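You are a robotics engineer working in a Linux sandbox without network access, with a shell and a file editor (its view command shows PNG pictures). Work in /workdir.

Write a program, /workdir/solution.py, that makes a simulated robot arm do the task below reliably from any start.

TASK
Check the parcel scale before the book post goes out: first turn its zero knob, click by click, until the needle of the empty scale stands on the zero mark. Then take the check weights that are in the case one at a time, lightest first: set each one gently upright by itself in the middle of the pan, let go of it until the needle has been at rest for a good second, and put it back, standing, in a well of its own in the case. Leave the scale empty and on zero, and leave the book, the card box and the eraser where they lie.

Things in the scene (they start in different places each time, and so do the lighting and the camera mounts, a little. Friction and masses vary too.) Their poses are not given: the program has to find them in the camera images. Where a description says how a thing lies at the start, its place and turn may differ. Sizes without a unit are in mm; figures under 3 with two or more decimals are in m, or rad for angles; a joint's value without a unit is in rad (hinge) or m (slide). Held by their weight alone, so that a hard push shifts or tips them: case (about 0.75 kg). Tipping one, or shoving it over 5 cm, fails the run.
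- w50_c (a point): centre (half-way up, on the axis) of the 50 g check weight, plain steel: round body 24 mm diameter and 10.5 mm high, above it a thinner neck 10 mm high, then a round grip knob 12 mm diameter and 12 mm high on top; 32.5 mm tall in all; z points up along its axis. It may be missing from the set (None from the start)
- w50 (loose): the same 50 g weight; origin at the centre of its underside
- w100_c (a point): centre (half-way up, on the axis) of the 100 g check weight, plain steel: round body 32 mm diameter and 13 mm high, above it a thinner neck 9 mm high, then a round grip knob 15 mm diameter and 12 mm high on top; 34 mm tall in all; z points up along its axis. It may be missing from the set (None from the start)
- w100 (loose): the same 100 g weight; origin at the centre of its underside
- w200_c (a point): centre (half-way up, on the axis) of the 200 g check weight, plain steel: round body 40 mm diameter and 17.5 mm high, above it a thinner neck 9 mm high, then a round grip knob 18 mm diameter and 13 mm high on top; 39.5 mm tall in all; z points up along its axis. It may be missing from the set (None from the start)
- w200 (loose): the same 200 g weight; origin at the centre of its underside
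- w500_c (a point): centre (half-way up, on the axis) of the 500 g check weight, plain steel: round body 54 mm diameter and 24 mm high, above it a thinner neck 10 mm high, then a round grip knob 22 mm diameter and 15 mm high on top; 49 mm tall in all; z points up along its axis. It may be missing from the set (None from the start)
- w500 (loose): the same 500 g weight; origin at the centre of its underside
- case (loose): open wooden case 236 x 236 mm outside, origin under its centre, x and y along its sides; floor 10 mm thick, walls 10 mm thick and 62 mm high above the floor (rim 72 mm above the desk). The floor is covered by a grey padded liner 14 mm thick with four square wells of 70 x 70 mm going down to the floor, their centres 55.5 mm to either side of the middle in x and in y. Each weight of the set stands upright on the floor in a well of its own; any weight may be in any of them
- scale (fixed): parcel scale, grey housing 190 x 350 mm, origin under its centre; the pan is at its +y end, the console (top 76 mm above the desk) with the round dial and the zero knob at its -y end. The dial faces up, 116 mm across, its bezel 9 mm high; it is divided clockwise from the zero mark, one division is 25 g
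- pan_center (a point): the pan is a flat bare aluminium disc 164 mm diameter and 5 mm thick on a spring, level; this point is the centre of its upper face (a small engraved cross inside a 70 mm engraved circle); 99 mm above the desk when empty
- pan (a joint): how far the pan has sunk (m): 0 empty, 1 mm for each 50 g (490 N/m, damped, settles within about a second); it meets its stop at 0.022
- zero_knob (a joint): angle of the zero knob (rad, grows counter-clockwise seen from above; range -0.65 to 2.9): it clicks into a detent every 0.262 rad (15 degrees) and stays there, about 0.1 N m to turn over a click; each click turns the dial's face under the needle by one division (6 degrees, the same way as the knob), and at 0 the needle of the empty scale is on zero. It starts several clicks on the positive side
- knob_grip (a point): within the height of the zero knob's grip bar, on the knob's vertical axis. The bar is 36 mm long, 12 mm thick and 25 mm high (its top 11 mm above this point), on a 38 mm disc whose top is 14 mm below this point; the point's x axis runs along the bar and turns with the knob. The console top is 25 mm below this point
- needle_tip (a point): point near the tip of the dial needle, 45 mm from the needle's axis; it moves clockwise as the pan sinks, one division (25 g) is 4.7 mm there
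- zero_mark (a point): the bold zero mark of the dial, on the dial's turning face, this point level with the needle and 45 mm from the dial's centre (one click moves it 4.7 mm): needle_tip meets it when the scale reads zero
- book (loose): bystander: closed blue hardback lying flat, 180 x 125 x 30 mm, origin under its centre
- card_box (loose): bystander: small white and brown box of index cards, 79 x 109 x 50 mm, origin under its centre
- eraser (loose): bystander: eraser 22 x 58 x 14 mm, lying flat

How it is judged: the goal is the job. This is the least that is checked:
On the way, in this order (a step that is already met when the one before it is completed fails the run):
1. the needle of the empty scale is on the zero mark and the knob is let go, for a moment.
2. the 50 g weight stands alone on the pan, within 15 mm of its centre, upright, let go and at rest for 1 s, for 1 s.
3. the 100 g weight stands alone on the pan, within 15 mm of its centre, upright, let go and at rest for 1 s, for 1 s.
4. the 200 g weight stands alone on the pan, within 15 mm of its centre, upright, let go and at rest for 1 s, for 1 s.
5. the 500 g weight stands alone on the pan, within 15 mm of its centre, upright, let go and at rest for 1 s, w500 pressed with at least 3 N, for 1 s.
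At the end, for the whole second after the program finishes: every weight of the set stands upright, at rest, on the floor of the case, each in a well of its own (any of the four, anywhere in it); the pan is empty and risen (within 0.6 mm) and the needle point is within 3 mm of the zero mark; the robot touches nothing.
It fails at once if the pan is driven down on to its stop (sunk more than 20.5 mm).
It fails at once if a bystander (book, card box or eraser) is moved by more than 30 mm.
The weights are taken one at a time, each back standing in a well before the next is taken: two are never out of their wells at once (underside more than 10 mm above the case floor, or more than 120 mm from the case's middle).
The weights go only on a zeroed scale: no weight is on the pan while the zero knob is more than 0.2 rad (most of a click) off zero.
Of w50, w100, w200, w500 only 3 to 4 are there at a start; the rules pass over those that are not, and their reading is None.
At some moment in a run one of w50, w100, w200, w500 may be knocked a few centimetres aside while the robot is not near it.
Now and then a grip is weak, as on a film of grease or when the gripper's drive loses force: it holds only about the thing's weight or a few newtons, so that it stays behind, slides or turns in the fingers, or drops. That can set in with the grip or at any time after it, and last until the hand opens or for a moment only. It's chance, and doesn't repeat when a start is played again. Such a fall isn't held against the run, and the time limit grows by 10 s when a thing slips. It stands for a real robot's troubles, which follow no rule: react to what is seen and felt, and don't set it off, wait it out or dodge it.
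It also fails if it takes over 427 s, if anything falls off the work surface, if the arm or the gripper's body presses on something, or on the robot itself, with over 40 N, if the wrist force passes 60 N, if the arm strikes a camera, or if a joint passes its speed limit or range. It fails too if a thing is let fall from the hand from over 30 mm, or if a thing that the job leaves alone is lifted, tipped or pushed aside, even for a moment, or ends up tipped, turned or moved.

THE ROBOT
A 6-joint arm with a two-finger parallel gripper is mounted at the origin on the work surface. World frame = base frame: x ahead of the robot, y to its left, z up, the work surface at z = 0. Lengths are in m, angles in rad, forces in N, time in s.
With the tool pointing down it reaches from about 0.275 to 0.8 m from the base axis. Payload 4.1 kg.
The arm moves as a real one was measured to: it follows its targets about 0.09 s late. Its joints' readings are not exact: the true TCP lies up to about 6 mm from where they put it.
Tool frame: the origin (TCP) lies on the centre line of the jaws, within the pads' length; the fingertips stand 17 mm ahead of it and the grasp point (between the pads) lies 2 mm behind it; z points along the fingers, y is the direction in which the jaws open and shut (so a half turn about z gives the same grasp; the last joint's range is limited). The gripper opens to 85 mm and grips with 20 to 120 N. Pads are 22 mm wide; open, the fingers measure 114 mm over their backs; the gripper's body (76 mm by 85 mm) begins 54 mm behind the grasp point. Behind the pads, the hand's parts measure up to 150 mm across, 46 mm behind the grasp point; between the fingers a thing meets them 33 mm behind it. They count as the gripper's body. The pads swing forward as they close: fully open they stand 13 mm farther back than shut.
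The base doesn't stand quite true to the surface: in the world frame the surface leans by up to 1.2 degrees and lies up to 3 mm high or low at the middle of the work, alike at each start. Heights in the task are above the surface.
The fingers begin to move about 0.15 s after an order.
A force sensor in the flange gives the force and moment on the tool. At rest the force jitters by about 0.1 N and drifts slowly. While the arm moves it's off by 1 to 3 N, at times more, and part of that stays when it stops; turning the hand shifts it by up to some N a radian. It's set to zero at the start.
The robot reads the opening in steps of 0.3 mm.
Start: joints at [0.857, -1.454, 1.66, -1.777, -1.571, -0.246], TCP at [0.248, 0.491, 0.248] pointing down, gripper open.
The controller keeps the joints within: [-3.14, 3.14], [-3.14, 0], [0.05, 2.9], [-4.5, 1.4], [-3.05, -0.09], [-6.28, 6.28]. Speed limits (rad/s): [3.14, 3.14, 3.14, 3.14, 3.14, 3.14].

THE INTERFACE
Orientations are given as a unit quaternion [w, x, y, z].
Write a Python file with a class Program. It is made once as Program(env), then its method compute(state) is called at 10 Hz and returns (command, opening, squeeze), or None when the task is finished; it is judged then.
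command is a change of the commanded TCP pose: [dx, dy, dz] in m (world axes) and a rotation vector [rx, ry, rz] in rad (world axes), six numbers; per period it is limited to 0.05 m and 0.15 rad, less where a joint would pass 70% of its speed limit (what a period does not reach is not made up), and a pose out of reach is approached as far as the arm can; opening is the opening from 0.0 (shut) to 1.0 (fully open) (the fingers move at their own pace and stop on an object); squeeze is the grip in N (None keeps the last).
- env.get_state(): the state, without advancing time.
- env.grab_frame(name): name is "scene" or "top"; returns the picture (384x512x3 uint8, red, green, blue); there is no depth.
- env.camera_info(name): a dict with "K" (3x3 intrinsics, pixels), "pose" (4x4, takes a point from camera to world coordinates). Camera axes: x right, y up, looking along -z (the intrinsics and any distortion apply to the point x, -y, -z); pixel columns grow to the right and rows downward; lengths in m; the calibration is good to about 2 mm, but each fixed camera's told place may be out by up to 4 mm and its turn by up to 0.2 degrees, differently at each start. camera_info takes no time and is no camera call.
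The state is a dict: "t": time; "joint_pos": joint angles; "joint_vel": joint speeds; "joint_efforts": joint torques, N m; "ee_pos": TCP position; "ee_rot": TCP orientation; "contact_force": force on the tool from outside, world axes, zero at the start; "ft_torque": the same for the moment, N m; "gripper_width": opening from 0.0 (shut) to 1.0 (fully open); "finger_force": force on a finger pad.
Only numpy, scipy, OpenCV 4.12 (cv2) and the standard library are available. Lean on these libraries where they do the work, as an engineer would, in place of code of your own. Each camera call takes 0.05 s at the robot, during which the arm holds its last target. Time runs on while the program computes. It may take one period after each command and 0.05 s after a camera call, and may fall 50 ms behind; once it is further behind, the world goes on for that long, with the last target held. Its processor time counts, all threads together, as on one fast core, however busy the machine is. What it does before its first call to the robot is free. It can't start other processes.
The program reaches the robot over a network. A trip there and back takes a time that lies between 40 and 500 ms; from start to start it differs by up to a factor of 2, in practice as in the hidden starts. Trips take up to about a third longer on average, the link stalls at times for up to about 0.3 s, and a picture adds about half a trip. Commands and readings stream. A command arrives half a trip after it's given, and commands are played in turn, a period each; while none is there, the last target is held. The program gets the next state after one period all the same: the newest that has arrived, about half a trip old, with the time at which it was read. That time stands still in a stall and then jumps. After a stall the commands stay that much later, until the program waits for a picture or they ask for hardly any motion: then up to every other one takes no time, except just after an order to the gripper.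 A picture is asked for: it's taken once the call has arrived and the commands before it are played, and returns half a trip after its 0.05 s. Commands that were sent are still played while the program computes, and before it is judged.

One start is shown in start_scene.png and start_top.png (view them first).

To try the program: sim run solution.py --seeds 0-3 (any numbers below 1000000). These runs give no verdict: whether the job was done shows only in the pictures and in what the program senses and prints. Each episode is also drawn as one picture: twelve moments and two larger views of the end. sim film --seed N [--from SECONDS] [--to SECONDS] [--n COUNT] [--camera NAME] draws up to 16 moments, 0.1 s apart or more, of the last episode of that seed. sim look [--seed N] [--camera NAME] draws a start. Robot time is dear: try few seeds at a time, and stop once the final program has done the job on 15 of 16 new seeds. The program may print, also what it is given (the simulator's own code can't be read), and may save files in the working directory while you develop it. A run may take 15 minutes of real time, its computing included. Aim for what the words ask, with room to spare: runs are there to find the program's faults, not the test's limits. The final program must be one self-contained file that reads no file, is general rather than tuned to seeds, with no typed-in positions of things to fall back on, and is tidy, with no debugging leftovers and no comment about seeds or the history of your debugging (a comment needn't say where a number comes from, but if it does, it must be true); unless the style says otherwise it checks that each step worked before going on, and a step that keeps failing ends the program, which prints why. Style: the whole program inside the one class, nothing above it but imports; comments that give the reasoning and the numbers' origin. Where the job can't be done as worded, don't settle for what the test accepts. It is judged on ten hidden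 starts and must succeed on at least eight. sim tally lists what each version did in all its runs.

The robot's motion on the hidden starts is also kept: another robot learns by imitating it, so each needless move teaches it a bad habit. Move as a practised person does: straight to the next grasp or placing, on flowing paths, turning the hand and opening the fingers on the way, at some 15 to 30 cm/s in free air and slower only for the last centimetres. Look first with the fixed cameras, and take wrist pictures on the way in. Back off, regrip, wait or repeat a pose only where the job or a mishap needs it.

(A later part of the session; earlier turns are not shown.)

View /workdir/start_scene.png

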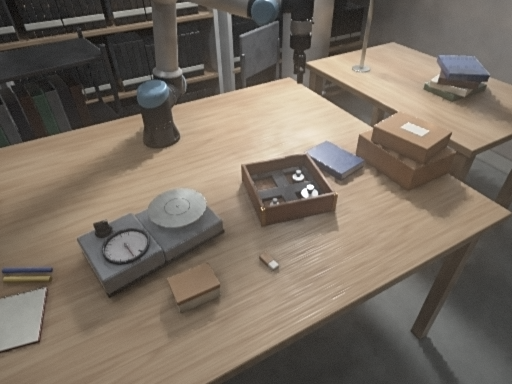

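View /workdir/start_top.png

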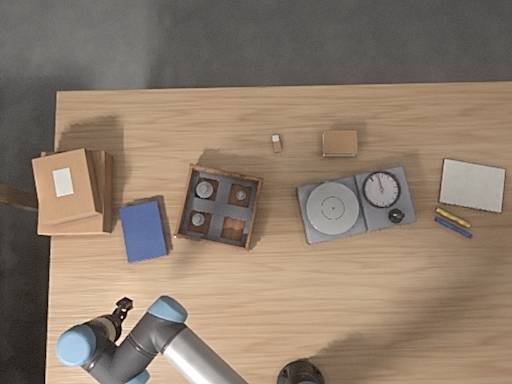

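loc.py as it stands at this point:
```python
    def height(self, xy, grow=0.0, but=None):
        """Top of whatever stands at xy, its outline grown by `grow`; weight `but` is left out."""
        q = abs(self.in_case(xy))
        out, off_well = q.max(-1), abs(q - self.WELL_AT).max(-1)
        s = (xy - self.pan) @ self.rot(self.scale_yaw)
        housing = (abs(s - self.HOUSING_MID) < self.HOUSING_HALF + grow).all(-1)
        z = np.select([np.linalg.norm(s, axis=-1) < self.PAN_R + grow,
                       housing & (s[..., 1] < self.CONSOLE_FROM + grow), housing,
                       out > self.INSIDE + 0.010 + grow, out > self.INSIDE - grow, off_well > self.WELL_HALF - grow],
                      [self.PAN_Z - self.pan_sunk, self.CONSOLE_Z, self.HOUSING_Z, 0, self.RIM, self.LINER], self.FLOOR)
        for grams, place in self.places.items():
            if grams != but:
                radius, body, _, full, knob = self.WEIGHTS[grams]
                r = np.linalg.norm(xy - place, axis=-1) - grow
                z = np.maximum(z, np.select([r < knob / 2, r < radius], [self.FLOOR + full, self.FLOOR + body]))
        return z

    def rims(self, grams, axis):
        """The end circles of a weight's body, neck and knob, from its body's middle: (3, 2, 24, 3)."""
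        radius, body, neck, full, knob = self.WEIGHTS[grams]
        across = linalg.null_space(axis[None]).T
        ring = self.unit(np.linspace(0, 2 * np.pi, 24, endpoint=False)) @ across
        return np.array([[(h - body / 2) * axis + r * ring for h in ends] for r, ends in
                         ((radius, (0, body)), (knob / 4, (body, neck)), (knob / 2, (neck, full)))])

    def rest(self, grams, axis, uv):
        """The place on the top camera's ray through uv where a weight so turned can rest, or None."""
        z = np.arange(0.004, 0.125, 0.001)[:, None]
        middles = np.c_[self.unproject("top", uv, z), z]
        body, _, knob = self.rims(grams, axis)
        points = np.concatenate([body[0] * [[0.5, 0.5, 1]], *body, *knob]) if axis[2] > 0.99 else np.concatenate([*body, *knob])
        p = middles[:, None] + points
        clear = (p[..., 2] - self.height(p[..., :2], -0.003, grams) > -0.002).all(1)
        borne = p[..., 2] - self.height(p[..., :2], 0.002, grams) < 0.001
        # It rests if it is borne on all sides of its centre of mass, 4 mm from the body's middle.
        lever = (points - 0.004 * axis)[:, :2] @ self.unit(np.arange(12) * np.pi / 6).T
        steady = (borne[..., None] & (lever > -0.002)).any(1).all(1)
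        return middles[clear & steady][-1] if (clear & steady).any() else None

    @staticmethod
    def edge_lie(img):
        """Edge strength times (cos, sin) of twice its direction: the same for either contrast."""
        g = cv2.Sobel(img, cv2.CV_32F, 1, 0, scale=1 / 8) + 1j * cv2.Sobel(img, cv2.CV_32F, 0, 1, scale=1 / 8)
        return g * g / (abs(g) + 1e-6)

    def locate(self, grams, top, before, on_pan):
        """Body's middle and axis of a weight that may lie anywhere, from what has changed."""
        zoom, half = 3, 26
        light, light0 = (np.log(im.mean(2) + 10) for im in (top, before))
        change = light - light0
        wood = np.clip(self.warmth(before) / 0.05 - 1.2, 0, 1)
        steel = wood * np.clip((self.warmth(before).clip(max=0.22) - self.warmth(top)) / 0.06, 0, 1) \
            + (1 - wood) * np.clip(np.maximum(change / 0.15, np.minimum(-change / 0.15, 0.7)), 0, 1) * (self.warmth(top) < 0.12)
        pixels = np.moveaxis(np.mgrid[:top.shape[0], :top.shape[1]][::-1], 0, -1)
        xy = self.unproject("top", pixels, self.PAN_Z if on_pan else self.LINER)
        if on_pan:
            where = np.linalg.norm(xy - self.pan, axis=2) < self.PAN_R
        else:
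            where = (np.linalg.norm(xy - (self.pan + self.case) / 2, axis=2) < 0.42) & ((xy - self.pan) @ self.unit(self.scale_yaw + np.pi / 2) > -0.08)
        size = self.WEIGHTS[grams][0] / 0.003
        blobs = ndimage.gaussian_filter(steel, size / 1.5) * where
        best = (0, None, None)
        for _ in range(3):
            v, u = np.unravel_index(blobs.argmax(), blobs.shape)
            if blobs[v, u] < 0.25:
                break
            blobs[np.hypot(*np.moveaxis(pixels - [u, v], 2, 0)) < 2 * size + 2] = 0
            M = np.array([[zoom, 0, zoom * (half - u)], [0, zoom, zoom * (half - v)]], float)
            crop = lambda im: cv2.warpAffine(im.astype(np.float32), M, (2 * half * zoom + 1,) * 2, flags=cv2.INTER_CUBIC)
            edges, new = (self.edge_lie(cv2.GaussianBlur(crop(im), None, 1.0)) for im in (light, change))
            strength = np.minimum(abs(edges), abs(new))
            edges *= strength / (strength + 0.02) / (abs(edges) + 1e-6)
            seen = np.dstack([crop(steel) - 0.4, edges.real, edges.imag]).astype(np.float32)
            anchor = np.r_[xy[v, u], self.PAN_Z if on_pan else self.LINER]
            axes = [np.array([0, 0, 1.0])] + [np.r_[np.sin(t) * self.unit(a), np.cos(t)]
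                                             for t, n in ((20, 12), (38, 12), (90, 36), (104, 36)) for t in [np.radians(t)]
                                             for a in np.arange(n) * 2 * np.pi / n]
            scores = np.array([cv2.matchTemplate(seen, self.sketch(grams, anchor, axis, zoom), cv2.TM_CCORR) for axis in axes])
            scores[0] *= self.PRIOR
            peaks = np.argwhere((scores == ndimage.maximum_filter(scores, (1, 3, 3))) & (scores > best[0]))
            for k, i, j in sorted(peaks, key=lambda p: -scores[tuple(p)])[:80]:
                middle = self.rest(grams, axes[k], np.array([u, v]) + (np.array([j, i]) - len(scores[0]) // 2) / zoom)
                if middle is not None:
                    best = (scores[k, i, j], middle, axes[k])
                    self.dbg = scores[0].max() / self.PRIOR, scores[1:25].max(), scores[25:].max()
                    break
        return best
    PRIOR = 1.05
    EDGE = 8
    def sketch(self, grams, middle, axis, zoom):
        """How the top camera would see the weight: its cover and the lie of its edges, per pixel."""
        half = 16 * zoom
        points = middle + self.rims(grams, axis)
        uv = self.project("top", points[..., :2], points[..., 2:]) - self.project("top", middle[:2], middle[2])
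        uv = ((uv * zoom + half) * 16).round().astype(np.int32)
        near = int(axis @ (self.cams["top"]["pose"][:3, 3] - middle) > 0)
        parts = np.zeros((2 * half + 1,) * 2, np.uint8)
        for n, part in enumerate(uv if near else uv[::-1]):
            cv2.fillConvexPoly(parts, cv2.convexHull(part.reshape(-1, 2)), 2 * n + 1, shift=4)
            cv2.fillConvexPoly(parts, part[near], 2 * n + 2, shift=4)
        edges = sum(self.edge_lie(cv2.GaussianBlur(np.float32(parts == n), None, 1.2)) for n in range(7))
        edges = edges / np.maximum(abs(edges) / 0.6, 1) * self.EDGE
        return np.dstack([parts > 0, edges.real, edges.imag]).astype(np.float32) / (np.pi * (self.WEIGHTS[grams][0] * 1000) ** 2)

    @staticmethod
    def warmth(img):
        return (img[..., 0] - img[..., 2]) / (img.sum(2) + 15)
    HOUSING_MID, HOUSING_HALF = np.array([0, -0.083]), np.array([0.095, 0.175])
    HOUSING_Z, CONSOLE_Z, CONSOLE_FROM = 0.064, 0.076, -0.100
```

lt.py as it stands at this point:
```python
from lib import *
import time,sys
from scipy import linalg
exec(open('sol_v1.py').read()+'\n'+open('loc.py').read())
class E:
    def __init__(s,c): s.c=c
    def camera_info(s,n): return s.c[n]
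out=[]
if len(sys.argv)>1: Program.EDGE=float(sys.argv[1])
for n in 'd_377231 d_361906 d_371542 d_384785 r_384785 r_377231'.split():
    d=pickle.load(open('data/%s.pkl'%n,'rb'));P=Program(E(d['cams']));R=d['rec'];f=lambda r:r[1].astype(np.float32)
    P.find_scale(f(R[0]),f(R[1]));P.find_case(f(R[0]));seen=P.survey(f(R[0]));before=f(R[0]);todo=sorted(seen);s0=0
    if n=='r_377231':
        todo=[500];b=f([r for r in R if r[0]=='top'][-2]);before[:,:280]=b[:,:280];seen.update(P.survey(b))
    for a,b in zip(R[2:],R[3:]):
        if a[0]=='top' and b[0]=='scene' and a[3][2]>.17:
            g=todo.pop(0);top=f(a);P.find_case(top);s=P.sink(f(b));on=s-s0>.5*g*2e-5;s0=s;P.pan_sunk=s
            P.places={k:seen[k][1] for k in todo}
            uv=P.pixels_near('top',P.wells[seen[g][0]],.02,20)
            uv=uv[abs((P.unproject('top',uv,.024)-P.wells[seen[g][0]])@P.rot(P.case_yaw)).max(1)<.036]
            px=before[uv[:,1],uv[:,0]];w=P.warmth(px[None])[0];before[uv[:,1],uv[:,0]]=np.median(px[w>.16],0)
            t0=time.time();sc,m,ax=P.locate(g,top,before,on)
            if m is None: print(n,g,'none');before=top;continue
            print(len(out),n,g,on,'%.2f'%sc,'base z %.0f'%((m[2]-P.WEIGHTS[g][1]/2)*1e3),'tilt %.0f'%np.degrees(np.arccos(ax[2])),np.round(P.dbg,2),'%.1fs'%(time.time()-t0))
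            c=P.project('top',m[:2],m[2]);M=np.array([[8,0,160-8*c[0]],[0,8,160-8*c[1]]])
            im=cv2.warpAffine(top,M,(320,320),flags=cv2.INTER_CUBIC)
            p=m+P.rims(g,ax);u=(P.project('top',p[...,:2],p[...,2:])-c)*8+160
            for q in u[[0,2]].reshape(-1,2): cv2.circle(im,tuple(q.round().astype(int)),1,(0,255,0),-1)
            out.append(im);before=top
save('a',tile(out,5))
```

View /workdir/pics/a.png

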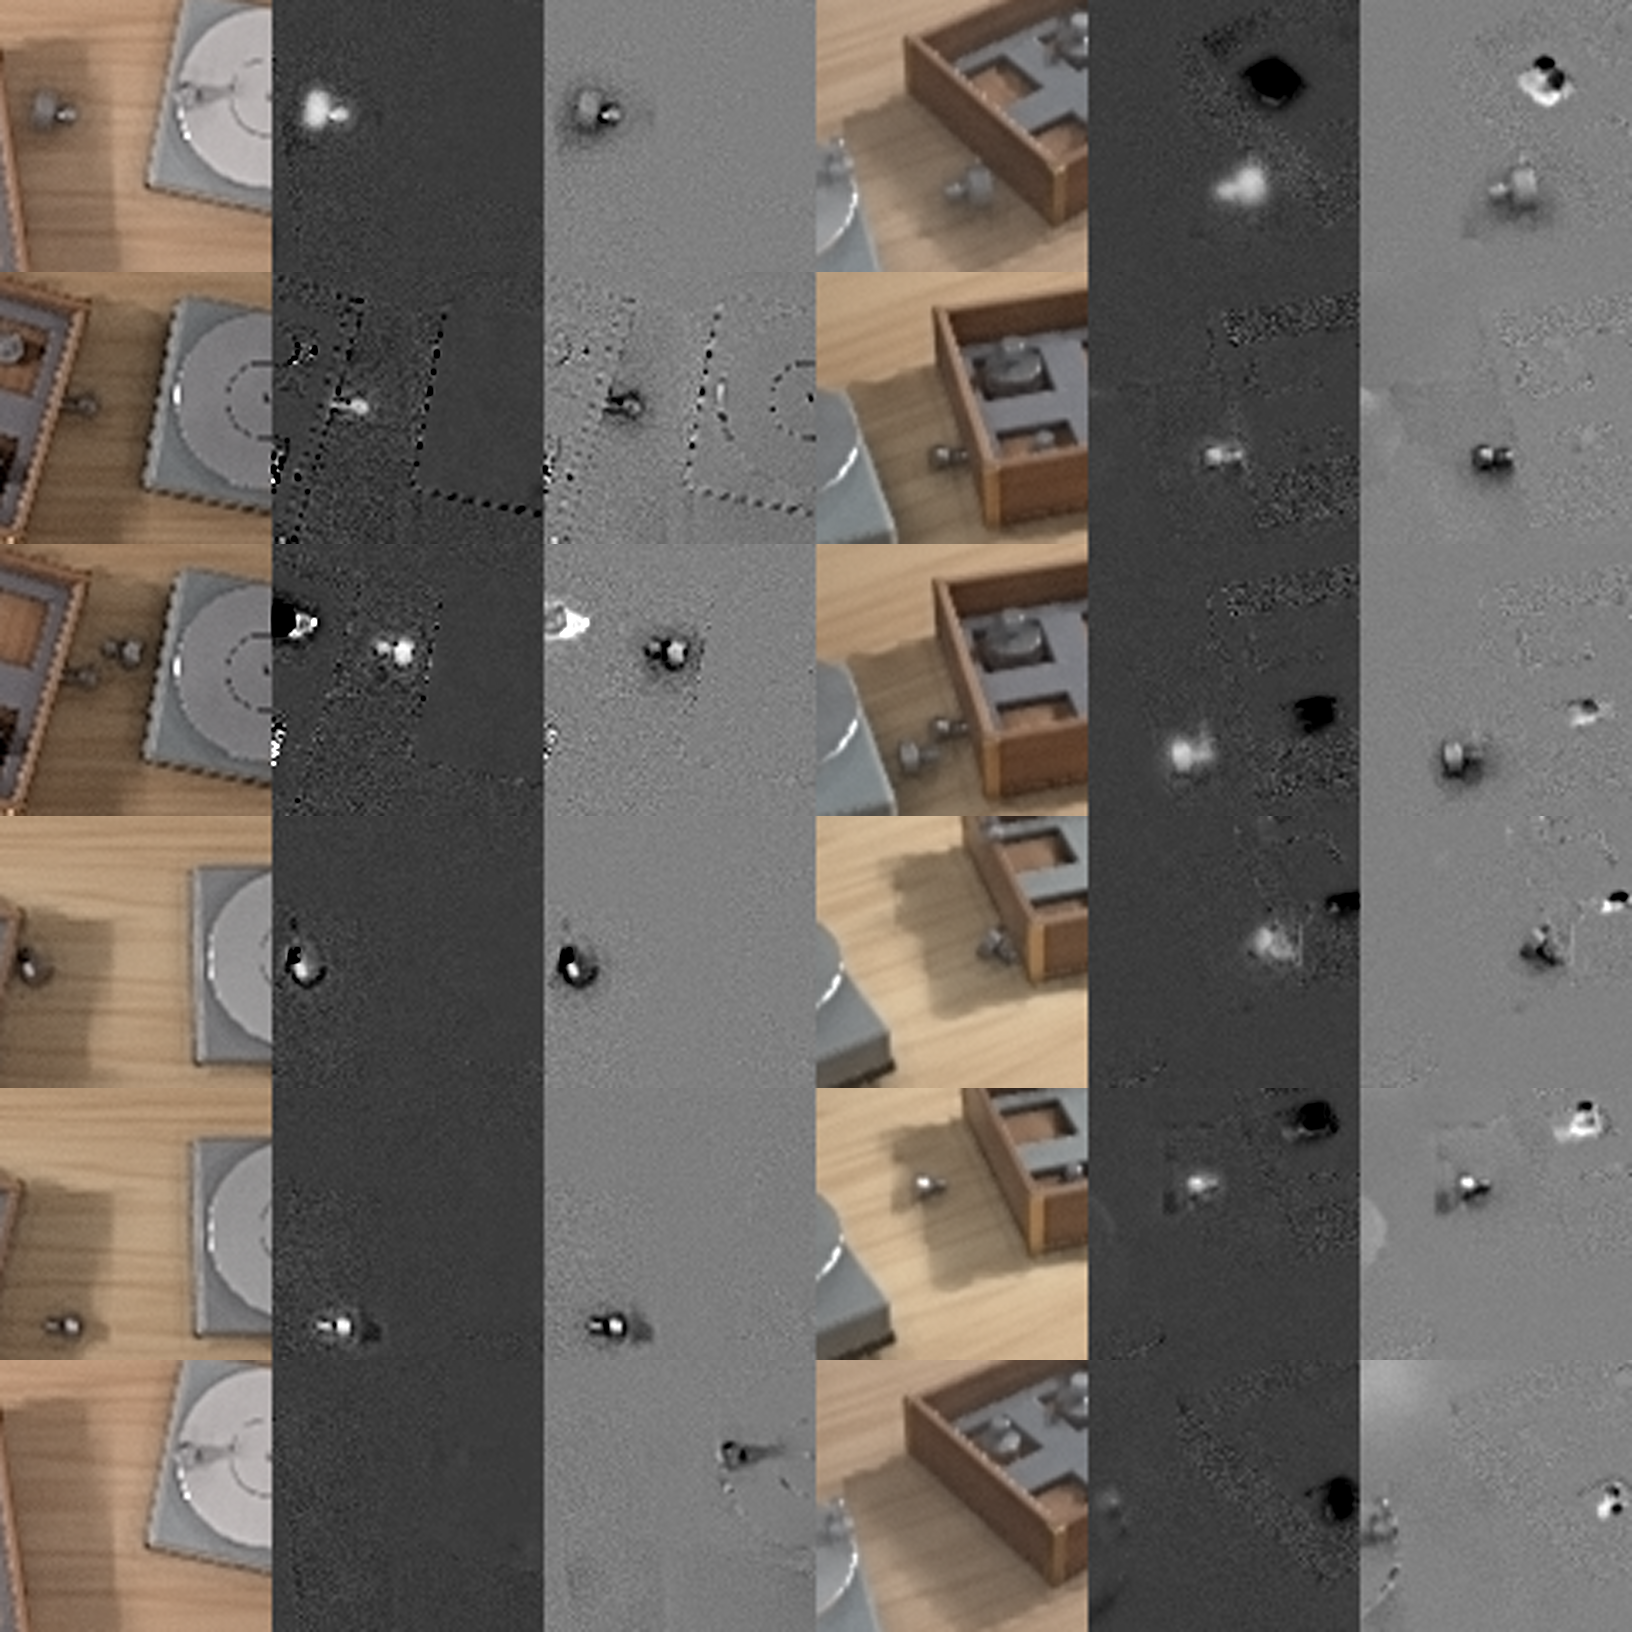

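```bash
cd /workdir; python3 - <<'E'
s=open('loc.py').read()
s=s.replace('''        wood = np.clip(self.warmth(before) / 0.05 - 1.2, 0, 1)
        steel = wood * np.clip((self.warmth(before).clip(max=0.22) - self.warmth(top)) / 0.06, 0, 1) \\
            + (1 - wood) * np.clip(np.maximum(change / 0.15, np.minimum(-change / 0.15, 0.7)), 0, 1) * (self.warmth(top) < 0.12)
''','''        change -= np.median(change)
        warm, warm0 = (self.warmth(cv2.GaussianBlur(im, None, 0.7)) for im in (top, before))
        wood = np.clip(warm0 / 0.05 - 1.2, 0, 1)
        on_wood = np.maximum((warm0.clip(max=0.24) - warm) / 0.07, np.minimum(-change - 0.15, 0.4))
        on_grey = np.maximum(change / 0.15, np.minimum(-change / 0.15, 0.7)) * (warm < 0.12)
        steel = wood * on_wood.clip(0, 1) + (1 - wood) * on_grey.clip(0, 1)
        spots, _ = ndimage.label(ndimage.binary_opening(steel > 0.5, iterations=2))
        steel[ndimage.binary_dilation((spots > 0) & (np.bincount(spots.ravel())[spots] > 1200), iterations=8)] = 0
''')
s=s.replace("edges *= strength /","edges *= (1 - self.WE * crop(wood)) * strength /")
s=s.replace("    EDGE = 8","    EDGE = 8\n    WE=.6")
s=s.replace("((20, 12), (38, 12), (90, 36), (104, 36))","((17, 16), (26, 16), (38, 16), (90, 36), (104, 36))").replace("1:25","1:49").replace("25:]","49:]")
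s=s.replace('''        borne = p[..., 2] - self.height(p[..., :2], 0.002, grams) < 0.001
''','''        ground = self.height(p[..., :2], 0.002, grams)
        borne = p[..., 2] - ground < 0.001
''').replace('''        return middles[clear''','''        if 0.1 < axis[2] < 0.99:
            steady &= np.where(borne, ground, 0).max(1) - np.where(borne, ground, 1).min(1) > 0.008
        return middles[clear''')
s=s.replace("> -0.08)","> -0.06)").replace("[:80]","[:200]").replace("self.height(p[..., :2], -0.003, grams) > -0.002","self.height(p[..., :2], -0.004, grams) > -0.002")
open('loc.py','w').write(s)
s=open('lt.py').read()
s=s.replace("w=P.warmth(px[None])[0];before[uv[:,1],uv[:,0]]=np.median(px[w>.16],0)","w=P.warmth(px[None])[0];before[uv[:,1],uv[:,0]]=np.median(px[w>.16],0)")
open('lt.py','w').write(s)
E
python3 lt.py
```

View /workdir/pics/a.png

```text
0 d_377231 50 True 1.47 base z 106 tilt 104 [1.38 1.57 1.47] 1.3s
1 d_377231 100 False 1.64 base z 24 tilt 0 [1.56 1.71 1.16] 1.3s
2 d_377231 200 False 0.56 base z 11 tilt 90 [0.48 0.58 0.56] 1.3s
3 d_377231 500 False 1.26 base z 24 tilt 0 [1.2  1.31 0.84] 1.3s
4 d_361906 50 False 1.87 base z 25 tilt 0 [1.78 1.97 1.35] 1.3s
5 d_361906 100 False 0.85 base z 1 tilt 0 [0.81 0.88 0.67] 1.3s
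6 d_361906 200 False 1.64 base z 24 tilt 0 [1.56 1.65 1.25] 1.2s
7 d_361906 500 False 0.79 base z 0 tilt 0 [0.76 0.76 0.62] 1.3s
8 d_371542 50 False 1.21 base z 69 tilt 26 [0.99 1.21 1.16] 1.3s
9 d_371542 100 False 0.73 base z 1 tilt 0 [0.7  0.66 0.63] 1.3s
10 d_371542 200 True 1.25 base z 95 tilt 0 [1.19 1.25 0.91] 1.3s
11 d_371542 500 False 1.17 base z 24 tilt 0 [1.12 1.35 0.95] 1.4s
12 d_384785 50 False 1.27 base z 73 tilt 0 [1.21 1.51 1.08] 1.4s
13 d_384785 100 False 0.68 base z 22 tilt 104 [0.5  0.63 0.68] 1.3s
14 d_384785 200 False 1.25 base z 24 tilt 0 [1.19 1.23 0.79] 1.3s
15 d_384785 500 False 0.89 base z 0 tilt 0 [0.85 0.85 0.66] 1.3s
16 r_384785 50 False 0.84 base z 8 tilt 104 [0.79 0.9  0.84] 1.5s
17 r_384785 100 False 1.54 base z 40 tilt 38 [1.48 2.02 1.27] 1.4s
18 r_384785 200 False 0.90 base z 0 tilt 0 [0.86 0.85 0.66] 1.3s
19 r_377231 500 True 0.93 base z 89 tilt 0 [0.89 0.9  0.66] 1.3s
```

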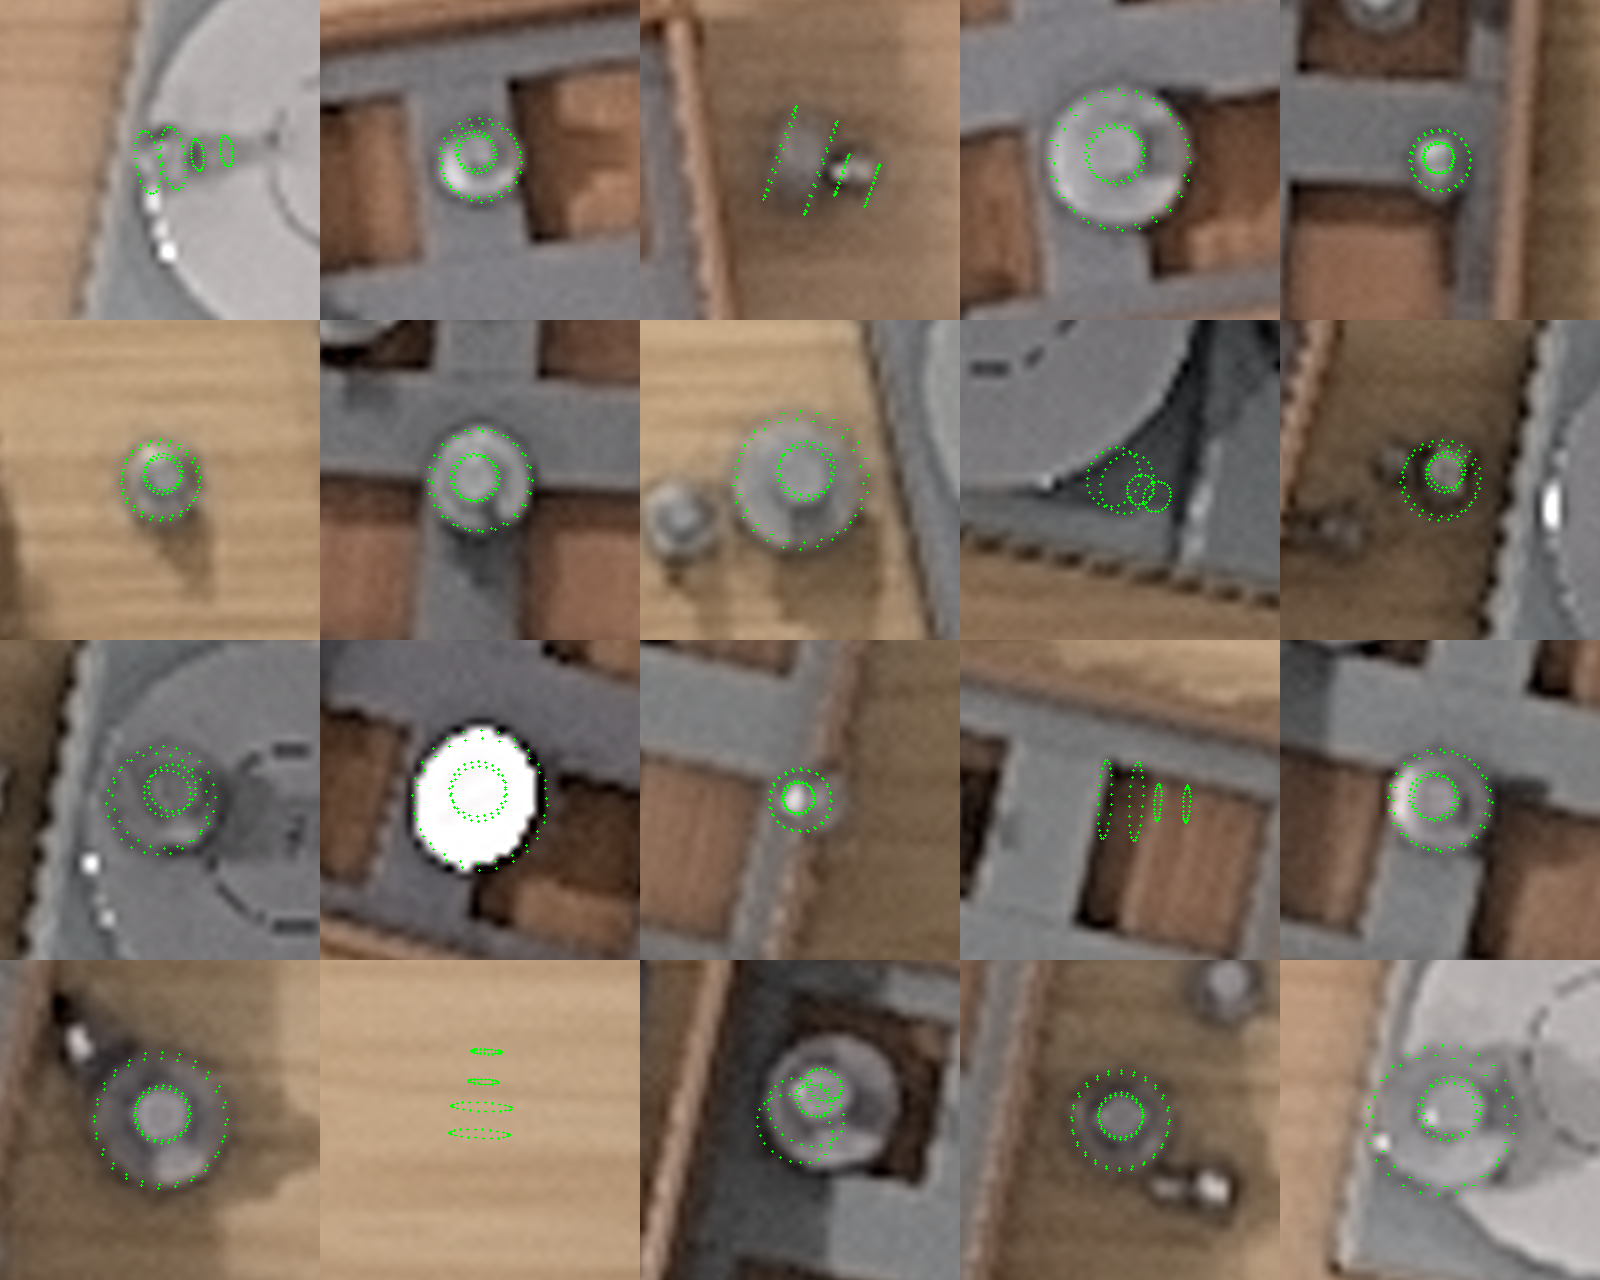

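```bash
cd /workdir; python3 - <<'E'
s=open('loc.py').read()
a=s.index("    def locate(");b=s.index("    @staticmethod\n    def warmth")
s=s[:a]+'''    def signs(self, now, before):
        """Per pixel, how much it looks like steel that was not there before, and the lie of new edges.

        On wood steel shows by its colour, which shadows keep. On grey only its brightness tells,
        and darker counts for less, as a shadow does the same.
        """
        light, light0 = (np.log(img.mean(2) + 10) for img in (now, before))
        change = light - light0 - np.median(light - light0)
        warm, warm0 = (self.warmth(cv2.GaussianBlur(img, None, 0.7)) for img in (now, before))
        wood = np.clip(warm0 / 0.05 - 1.2, 0, 1)
        on_wood = np.maximum((warm0.clip(max=0.24) - warm) / 0.07, np.minimum(-change - 0.15, 0.4))
        on_grey = np.maximum(change / 0.15, np.minimum(-change / 0.15, 0.7)) * (warm < 0.12)
        steel = wood * on_wood.clip(0, 1) + (1 - wood) * on_grey.clip(0, 1)
        zoomed = lambda img: cv2.resize(img, None, fx=self.ZOOM, fy=self.ZOOM, interpolation=cv2.INTER_CUBIC)
        edges, new = (self.edge_lie(cv2.GaussianBlur(zoomed(img), None, 1.0)) for img in (light, change))
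        strength = np.minimum(abs(edges), abs(new))
        edges *= zoomed(1 - self.WE * wood) * strength / (strength + 0.02) / (abs(edges) + 1e-6)
        return np.dstack([zoomed(steel) - 0.4, edges.real, edges.imag]).astype(np.float32)

    def sketch(self, cam, grams, middle, axis):
        """How a camera would see the weight, in the terms of `signs`."""
        half = 18 * self.ZOOM
        points = middle + self.rims(grams, axis)
        uv = self.project(cam, points[..., :2], points[..., 2:]) - self.project(cam, middle[:2], middle[2])
        uv = ((uv * self.ZOOM + half) * 16).round().astype(np.int32)
        near = int(axis @ (self.cams[cam]["pose"][:3, 3] - middle) > 0)
        parts = np.zeros((2 * half + 1,) * 2, np.uint8)
        for n, part in enumerate(uv if near else uv[::-1]):
            cv2.fillConvexPoly(parts, cv2.convexHull(part.reshape(-1, 2)), 2 * n + 1, shift=4)
            cv2.fillConvexPoly(parts, part[near], 2 * n + 2, shift=4)
        edges = sum(self.edge_lie(cv2.GaussianBlur(np.float32(parts == n), None, 1.2)) for n in range(7))
        edges *= self.EDGE / np.maximum(abs(edges) / 0.6, 1)
        body_area = np.pi * (self.WEIGHTS[grams][0] * 1000) ** 2
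        return np.dstack([parts > 0, edges.real, edges.imag]).astype(np.float32) / body_area

    def match(self, signs, cam, grams, middle, axis, reach, shift=0):
        """Scores of a pose's sketch up to `reach` pixels about its place, and the pixel each is for."""
        sketch = self.sketch(cam, grams, middle, axis)
        uv = self.project(cam, middle[:2] + shift, middle[2])
        size = len(sketch) + 2 * reach * self.ZOOM
        patch = cv2.getRectSubPix(signs, (size, size), tuple((uv + 0.5) * self.ZOOM - 0.5))
        return cv2.matchTemplate(patch, sketch, cv2.TM_CCORR), uv + self.grid(reach, reach, 1 / self.ZOOM)[..., ::-1]

    def locate(self, grams, now, before, on_pan):
        """Body's middle and axis of a weight that may stand, lean or lie anywhere."""
        signs = {cam: self.signs(now[cam], before[cam]) for cam in now}
        level = self.PAN_Z if on_pan else self.LINER
        plan = self.reach_plan(0.003)
        if on_pan:
            where = np.linalg.norm(plan - self.pan, axis=2) < self.PAN_R
        else:
            where = np.linalg.norm(plan - (self.pan + self.case) / 2, axis=2) < 0.4
            where &= (np.linalg.norm(plan - self.pan, axis=2) > self.PAN_R) & (plan[..., 1] > self.pan[1] - 0.05)
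        steel = cv2.resize(signs["top"][..., 0], now["top"].shape[1::-1], interpolation=cv2.INTER_AREA)
        steel = self.sample(steel, "top", plan, level)
        for other, place in self.places.items():
            if other != grams:
                steel[np.linalg.norm(plan - place, axis=2) < self.WEIGHTS[other][0] + 0.003] = -0.4
        radius = self.WEIGHTS[grams][0]
        blobs = np.where(where, ndimage.gaussian_filter(steel, radius / 0.0045), -1)
        axes = [np.r_[np.sin(tilt) * self.unit(a), np.cos(tilt)]
                for tilt, n in zip(np.radians([0, 17, 26, 38, 90, 104]), (1, 16, 16, 16, 24, 24))
                for a in np.arange(n) * 2 * np.pi / n]
        best = (0.2, None, None)
        self.dbg=[]
        for _ in range(3):
            if blobs.max() < -0.2:
                break
            spot = plan[np.unravel_index(blobs.argmax(), blobs.shape)]
            blobs[np.linalg.norm(plan - spot, axis=2) < 2 * radius + 0.006] = -1
            for axis in axes:
                scores, uv = self.match(signs["top"], "top", grams, np.r_[spot, level], axis, 7)
                k = np.unravel_index(scores.argmax(), scores.shape)
                middle = self.rest(grams, axis, uv[k])
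                if middle is None:
                    continue
                side = 0
                if abs(self.in_case(middle[:2])).max() > self.INSIDE:
                    side = self.match(signs["scene"], "scene", grams, middle, axis, 1, self.dial["scene"] - self.dial["top"])[0].max()
                else: side=scores[k]*.7
                score = (scores[k] + max(side, 0)) * (self.PRIOR if axis[2] > 0.99 else 1)
                self.dbg.append((round(float(score),2),round(float(side),2),round(np.degrees(np.arccos(axis[2]))),_))
                best = max(best, (score, middle, axis), key=lambda b: b[0])
        o={}
        for x in sorted(self.dbg): o[x[2:]]=x
        self.dbg=sorted(o.values())[::-1][:4]
        return best
    PRIOR = 1.05
    EDGE = 8
    WE=.6
    ZOOM=3

'''+s[b:]
open('loc.py','w').write(s)
s=open('lt.py').read()
s=s.replace("<.036]","<.033];uv=uv[np.linalg.norm(P.unproject('top',uv,.024)-seen[g][1],axis=1)<P.WEIGHTS[g][0]+.007]").replace("np.median(px[w>.16],0)","(120,80,55)")
s=s.replace("P.locate(g,top,before,on)","P.locate(g,dict(top=top,scene=f(b)),dict(top=before,scene=sb),on);sb=f(b)").replace("s0=0","s0=0;sb=f(R[1])").replace("np.round(P.dbg,2)","P.dbg")
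s=s.replace("    if n=='r_377231':","    if n=='r_384785': before=f(R[2])\n    if n=='r_377231':")
s=s.replace("top=f(a);P.find_case(top);","top=f(a);P.find_case(top);seen.update({k:v for k,v in P.survey(top).items() if k in todo and v[0]==seen[k][0]});")
s=s.replace("P.places={k:seen[k][1] for k in todo}","P.places={k:seen[k][1] for k in todo};P.places.update({50:seen[50][1],100:seen[100][1],200:seen[200][1]} if n=='r_377231' else {})")
open('lt.py','w').write(s)
E
python3 lt.py
```

View /workdir/pics/a.png

```text
0 d_377231 50 True 2.02 base z 105 tilt 90 [(2.02, 0.89, 90, 0), (1.97, 1.03, 104, 0), (1.78, 0.34, 0, 0), (1.72, 0.6, 104, 2)] 3.5s
1 d_377231 100 False 2.75 base z 24 tilt 0 [(2.75, 1.08, 0, 0), (1.93, 0.79, 104, 0), (1.79, 0.74, 90, 0), (0.62, 0.26, 104, 2)] 2.7s
2 d_377231 200 False 1.14 base z 23 tilt 104 [(1.14, 0.47, 104, 0), (1.13, 0.58, 90, 1), (1.0, 0.51, 104, 1), (0.99, 0.41, 90, 0)] 2.7s
3 d_377231 500 False 2.15 base z 24 tilt 0 [(2.15, 0.84, 0, 0), (1.42, 0.59, 104, 0), (1.23, 0.51, 90, 0), (1.17, 0.48, 17, 1)] 2.3s
4 d_361906 50 False 1.16 base z 8 tilt 104 [(1.16, -0.41, 104, 1), (1.14, -0.4, 104, 0), (1.14, -0.41, 104, 2), (1.07, -0.36, 90, 2)] 3.1s
5 d_361906 100 False 1.82 base z 1 tilt 0 [(1.82, 0.93, 0, 1), (1.38, 0.81, 90, 1), (1.37, 0.81, 104, 1), (1.06, 0.44, 104, 0)] 2.7s
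6 d_361906 200 False 2.79 base z 24 tilt 0 [(2.79, 1.09, 0, 1), (2.06, 0.85, 104, 1), (1.42, 0.59, 90, 1), (1.18, 0.46, 0, 0)] 2.5s
7 d_361906 500 False 1.42 base z 0 tilt 0 [(1.42, 0.6, 0, 1), (1.16, 0.48, 26, 0), (1.16, 0.48, 17, 0), (1.16, 0.45, 0, 0)] 2.3s
8 d_371542 50 False 1.43 base z 72 tilt 104 [(1.43, 0.44, 104, 0), (1.36, 0.24, 38, 0), (1.31, 0.51, 90, 0), (1.28, 0.18, 26, 0)] 3.2s
9 d_371542 100 False 1.27 base z 1 tilt 0 [(1.27, 0.51, 0, 1), (1.21, 0.6, 104, 1), (1.17, 0.64, 90, 1), (1.05, 0.43, 104, 0)] 2.9s
10 d_371542 200 True 2.20 base z 95 tilt 0 [(2.2, 0.91, 0, 0), (1.52, 0.65, 104, 0), (1.45, 0.87, 90, 0), (0.88, 0.31, 104, 1)] 3.2s
11 d_371542 500 False 2.00 base z 24 tilt 0 [(2.0, 0.78, 0, 0), (1.56, 0.64, 104, 0), (1.28, 0.53, 90, 0), (0.75, 0.31, 26, 1)] 2.5s
12 d_384785 50 False 1.17 base z 7 tilt 90 [(1.17, -0.31, 90, 1), (1.16, -0.37, 104, 1), (1.14, -0.22, 104, 0), (1.05, -0.33, 0, 1)] 3.5s
13 d_384785 100 False 1.38 base z 22 tilt 104 [(1.38, 0.57, 104, 0), (1.23, 0.51, 90, 0), (1.19, 0.47, 0, 0), (0.87, 0.51, 104, 1)] 2.9s
14 d_384785 200 False 2.22 base z 24 tilt 0 [(2.22, 0.87, 0, 1), (1.42, 0.58, 104, 0), (1.36, 0.54, 0, 0), (1.31, 0.54, 90, 0)] 2.5s
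15 d_384785 500 False 1.56 base z 0 tilt 0 [(1.56, 0.64, 0, 1), (1.43, 0.59, 17, 0), (1.42, 0.59, 38, 0), (1.42, 0.56, 0, 0)] 2.4s
16 r_384785 50 False 1.63 base z 18 tilt 104 [(1.63, 0.67, 104, 0), (1.47, -0.23, 104, 2), (1.41, 0.58, 90, 0), (1.41, 0.55, 0, 0)] 3.0s
17 r_384785 100 False 1.87 base z 1 tilt 0 [(1.87, 0.8, 0, 1), (1.66, 0.68, 104, 2), (1.46, 0.6, 90, 2), (1.35, 0.55, 104, 0)] 2.6s
18 r_384785 200 False 1.38 base z 23 tilt 104 [(1.38, 0.57, 104, 0), (1.37, 0.45, 0, 1), (1.32, 0.52, 0, 0), (1.25, 0.52, 17, 0)] 2.4s
19 r_377231 500 True 1.75 base z 89 tilt 0 [(1.75, 0.82, 0, 0), (1.09, 0.65, 104, 0), (1.03, 0.55, 90, 0), (0.98, 0.49, 90, 1)] 2.9s
```

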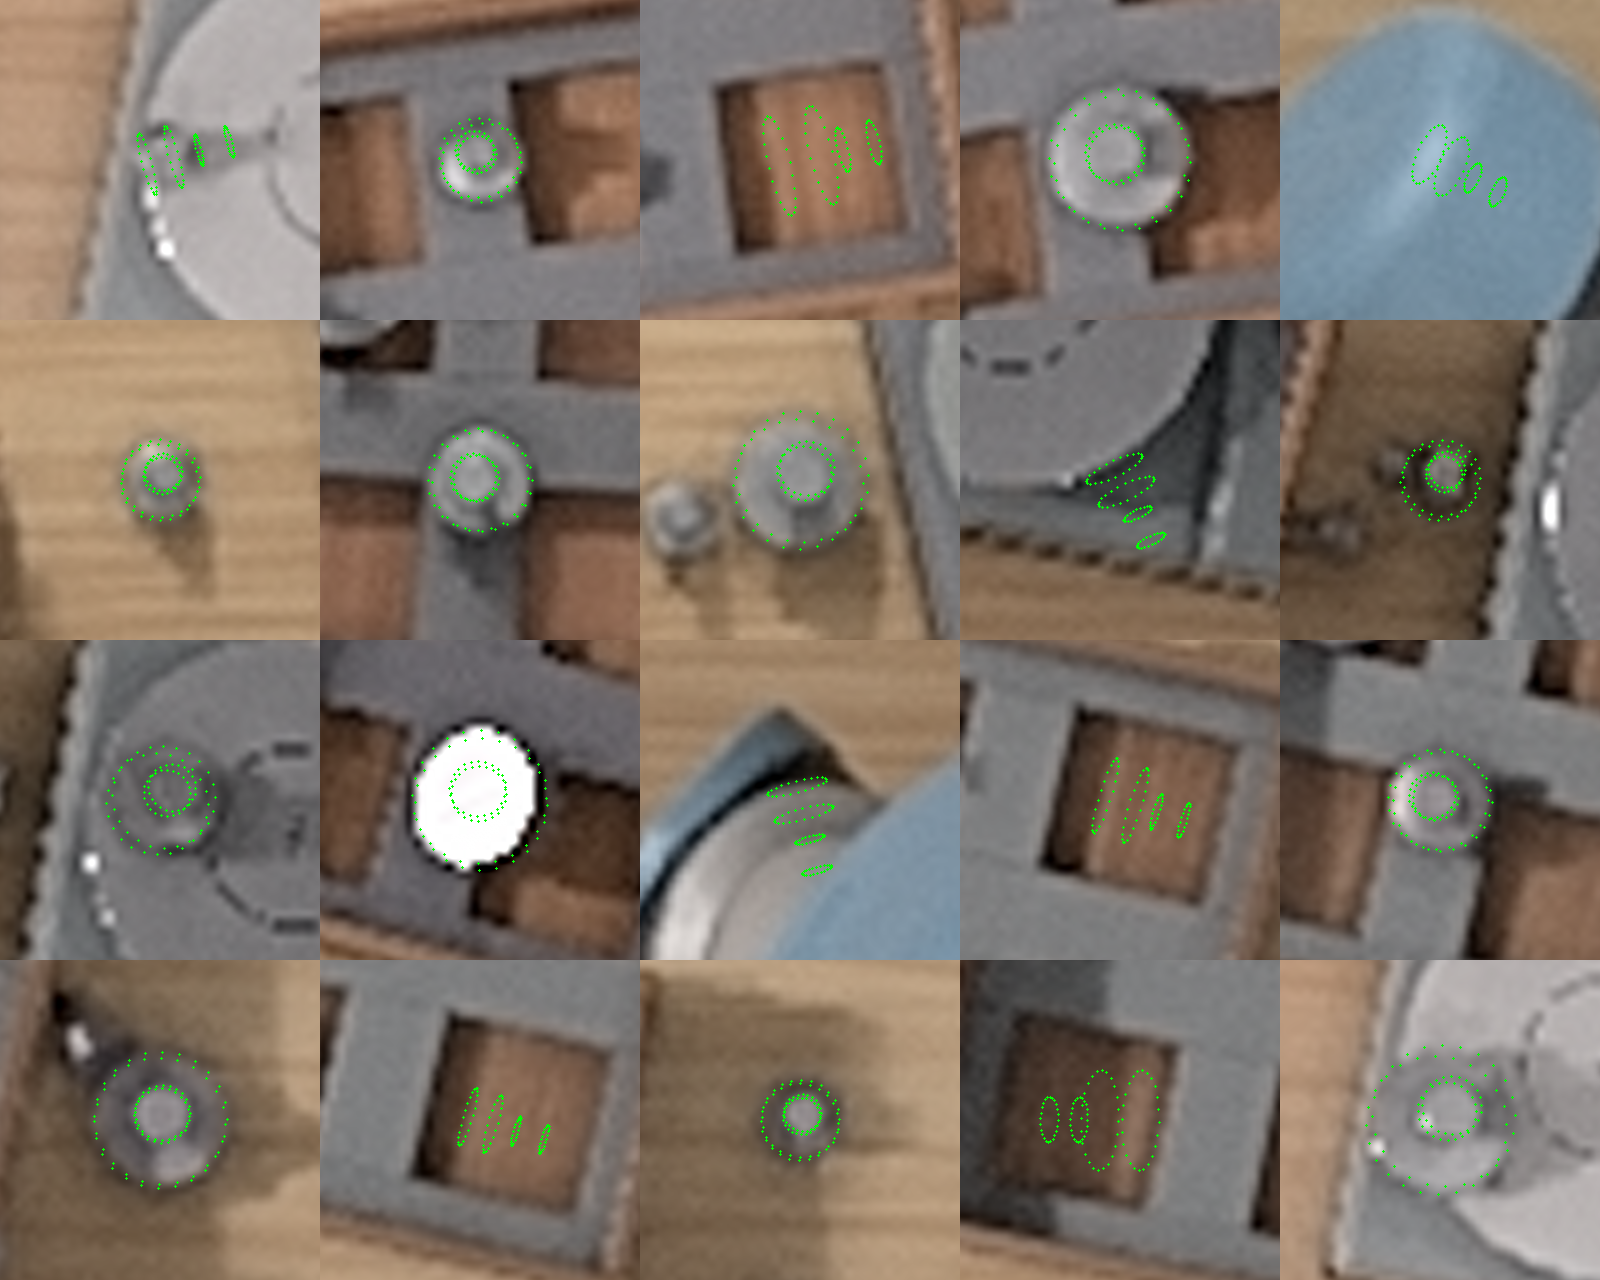

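```bash
cd /workdir; python3 - <<'E'
s=open('loc.py').read()
s=s.replace("where = np.linalg.norm(plan - (self.pan + self.case) / 2, axis=2) < 0.4","""way = self.pan - self.case
            nearest = self.case + np.clip((plan - self.case) @ way / (way @ way), 0, 1)[..., None] * way
            where = np.linalg.norm(plan - nearest, axis=2) < 0.19""")
s=s.replace("(self.PRIOR if axis[2] > 0.99 else 1)","(1 if axis[2] < 0.99 else 0.9 if middle[2] < 0.014 else 1.1)")
open('loc.py','w').write(s)
s=open('lt.py').read()
s=s.replace("(120,80,55)","(55,44,33)")
s=s.replace("out.append(im);","""sh=P.dial['scene']-P.dial['top'];c=P.project('scene',m[:2]+sh,m[2]);i2=cv2.warpAffine(f(b),np.array([[8,0,160-8*c[0]],[0,8,160-8*c[1]]]),(320,320),flags=cv2.INTER_CUBIC)
            for q in ((P.project('scene',p[...,:2]+sh,p[...,2:])-c)*8+160)[[0,2],:,::2].reshape(-1,2): cv2.circle(i2,tuple(q.round().astype(int)),1,(0,255,0),-1)
            out.append(np.hstack([im,i2])[40:280,np.r_[50:270,370:590]]);""").replace("tile(out,5)","tile(out,4)")
open('lt.py','w').write(s)
E
python3 lt.py
```

View /workdir/pics/a.png

```text
0 d_377231 50 True 2.02 base z 105 tilt 90 [(2.02, 0.89, 90, 0), (1.97, 1.03, 104, 0), (1.87, 0.34, 0, 0), (1.72, 0.6, 104, 2)] 3.5s
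1 d_377231 100 False 2.88 base z 24 tilt 0 [(2.88, 1.08, 0, 0), (1.93, 0.79, 104, 0), (1.79, 0.74, 90, 0), (0.65, 0.27, 90, 2)] 2.7s
2 d_377231 200 False 1.13 base z 11 tilt 90 [(1.13, 0.58, 90, 0), (1.0, 0.51, 104, 0), (0.78, 0.38, 0, 0), (0.46, 0.17, 0, 1)] 2.7s
3 d_377231 500 False 2.25 base z 24 tilt 0 [(2.25, 0.84, 0, 0), (1.44, 0.59, 104, 0), (1.24, 0.51, 90, 0), (0.55, 0.23, 26, 1)] 2.3s
4 d_361906 50 False 3.52 base z 25 tilt 0 [(3.52, 1.32, 0, 0), (2.28, 0.94, 104, 0), (2.19, 0.9, 90, 1), (2.16, 0.89, 90, 0)] 2.8s
5 d_361906 100 False 1.56 base z 1 tilt 0 [(1.56, 0.93, 0, 0), (1.38, 0.81, 90, 0), (1.37, 0.81, 104, 0), (0.67, 0.27, 90, 1)] 2.9s
6 d_361906 200 False 2.92 base z 24 tilt 0 [(2.92, 1.09, 0, 0), (2.06, 0.85, 104, 0), (1.42, 0.59, 90, 0), (1.06, 0.44, 104, 1)] 2.5s
7 d_361906 500 False 1.22 base z 0 tilt 0 [(1.22, 0.6, 0, 0), (1.06, 0.48, 104, 0), (1.03, 0.52, 90, 0), (0.51, 0.23, 90, 1)] 2.6s
8 d_371542 50 False 1.43 base z 72 tilt 104 [(1.43, 0.44, 104, 0), (1.36, 0.24, 38, 0), (1.32, 0.22, 0, 0), (1.31, 0.51, 90, 0)] 3.2s
9 d_371542 100 False 1.21 base z 12 tilt 104 [(1.21, 0.6, 104, 0), (1.17, 0.64, 90, 0), (1.09, 0.51, 0, 0), (0.61, 0.25, 90, 1)] 2.8s
10 d_371542 200 True 2.30 base z 95 tilt 0 [(2.3, 0.91, 0, 0), (1.52, 0.65, 104, 0), (1.45, 0.87, 90, 0), (0.88, 0.31, 104, 1)] 2.8s
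11 d_371542 500 False 2.07 base z 24 tilt 0 [(2.07, 0.77, 0, 0), (1.58, 0.65, 104, 0), (1.26, 0.52, 90, 0), (0.35, 0.14, 104, 1)] 2.2s
12 d_384785 50 False 2.23 base z 73 tilt 0 [(2.23, 0.84, 0, 0), (1.62, 0.62, 104, 0), (1.55, 0.75, 90, 0), (1.23, 0.51, 104, 1)] 3.0s
13 d_384785 100 False 0.94 base z 38 tilt 104 [(0.94, 0.39, 104, 2), (0.87, 0.51, 104, 0), (0.83, 0.31, 0, 2), (0.82, 0.34, 26, 2)] 2.8s
14 d_384785 200 False 2.33 base z 24 tilt 0 [(2.33, 0.87, 0, 0), (1.2, 0.5, 90, 0), (1.2, 0.49, 104, 0), (0.43, 0.18, 90, 1)] 2.5s
15 d_384785 500 False 1.34 base z 0 tilt 0 [(1.34, 0.64, 0, 0), (1.12, 0.56, 104, 0), (1.03, 0.54, 90, 0), (0.27, 0.11, 104, 2)] 2.5s
16 r_384785 50 False 1.47 base z 1 tilt 0 [(1.47, 0.55, 0, 0), (1.27, 0.47, 104, 0), (1.24, 0.51, 90, 2), (1.16, 0.48, 104, 2)] 3.1s
17 r_384785 100 False 1.86 base z 68 tilt 90 [(1.86, 0.77, 90, 2), (1.74, 0.72, 104, 2), (1.66, 0.68, 104, 1), (1.6, 0.8, 0, 0)] 2.9s
18 r_384785 200 False 1.17 base z 0 tilt 0 [(1.17, 0.45, 0, 0), (0.98, 0.42, 104, 0), (0.83, 0.35, 90, 0), (0.55, 0.22, 26, 1)] 2.7s
19 r_377231 500 True 1.83 base z 89 tilt 0 [(1.83, 0.82, 0, 0), (1.09, 0.65, 104, 0), (1.03, 0.55, 90, 0), (0.98, 0.49, 90, 1)] 3.0s
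```

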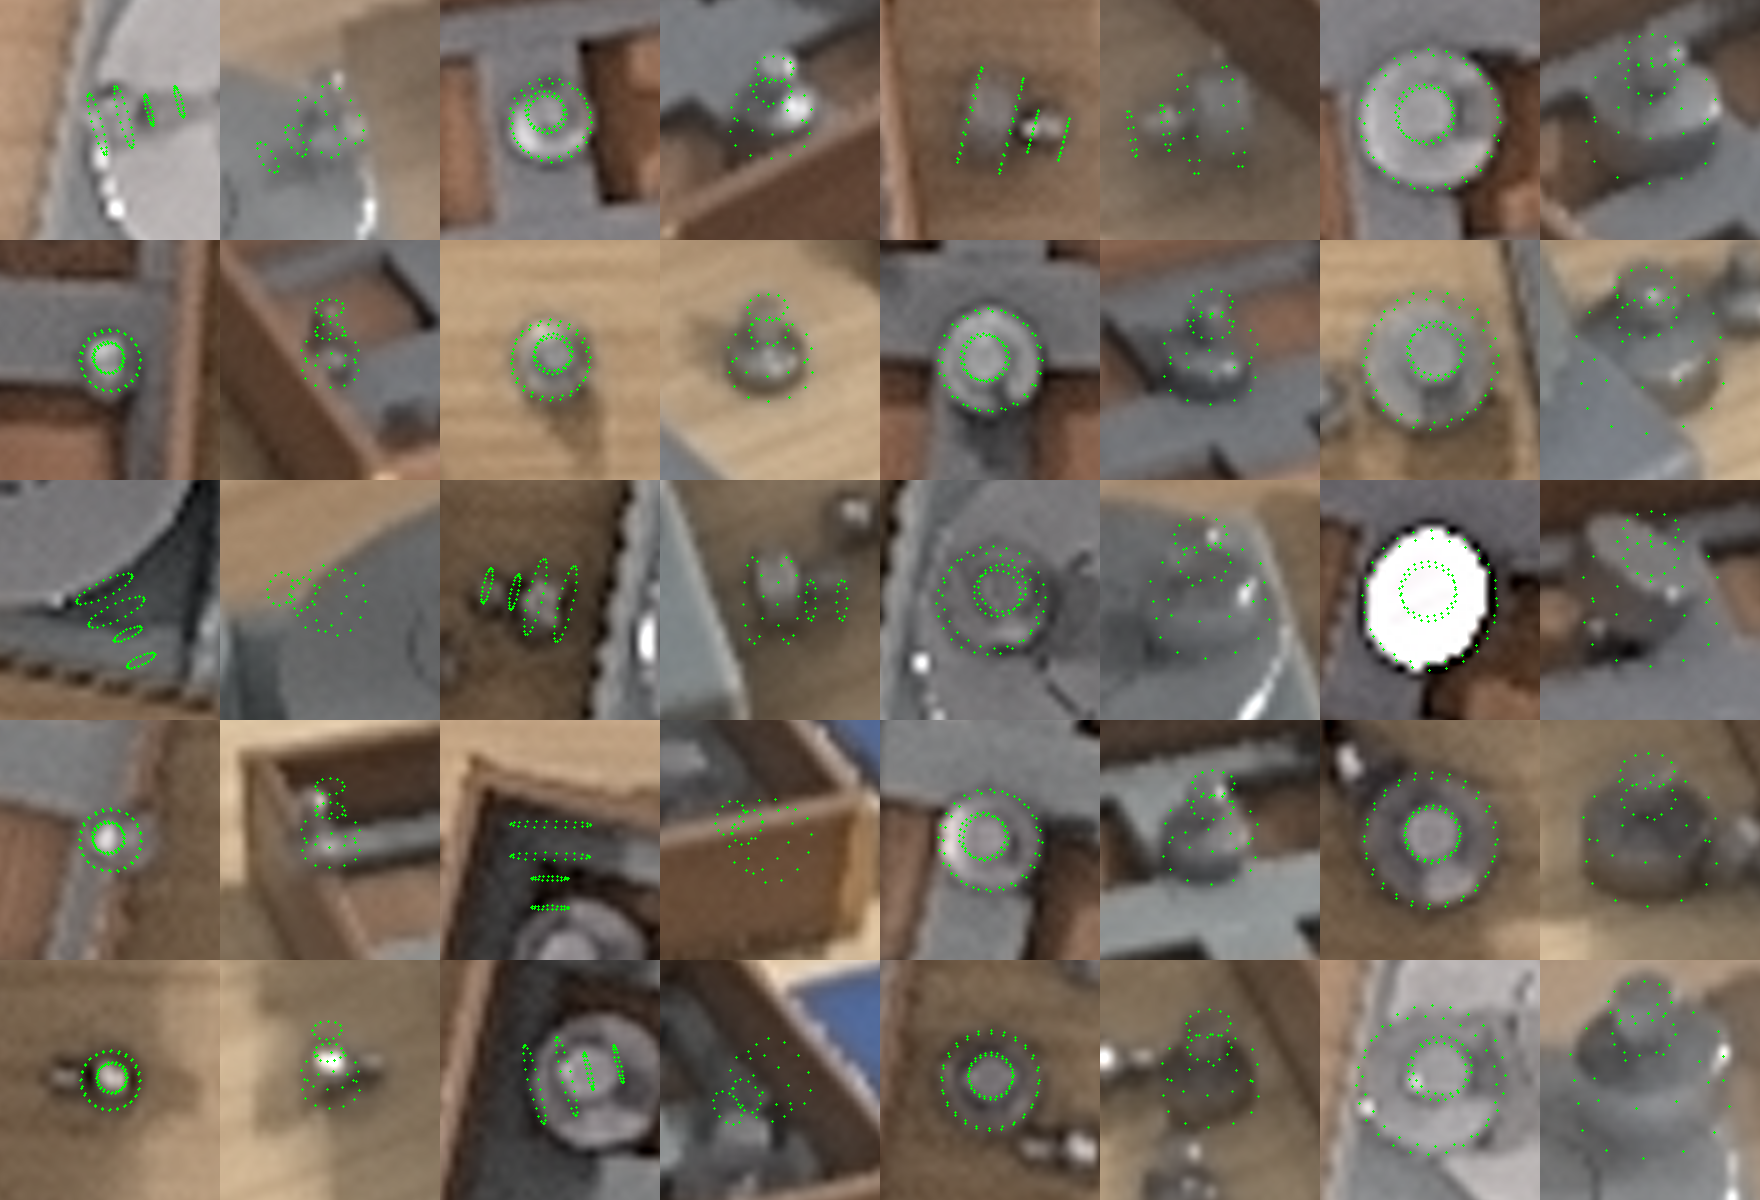

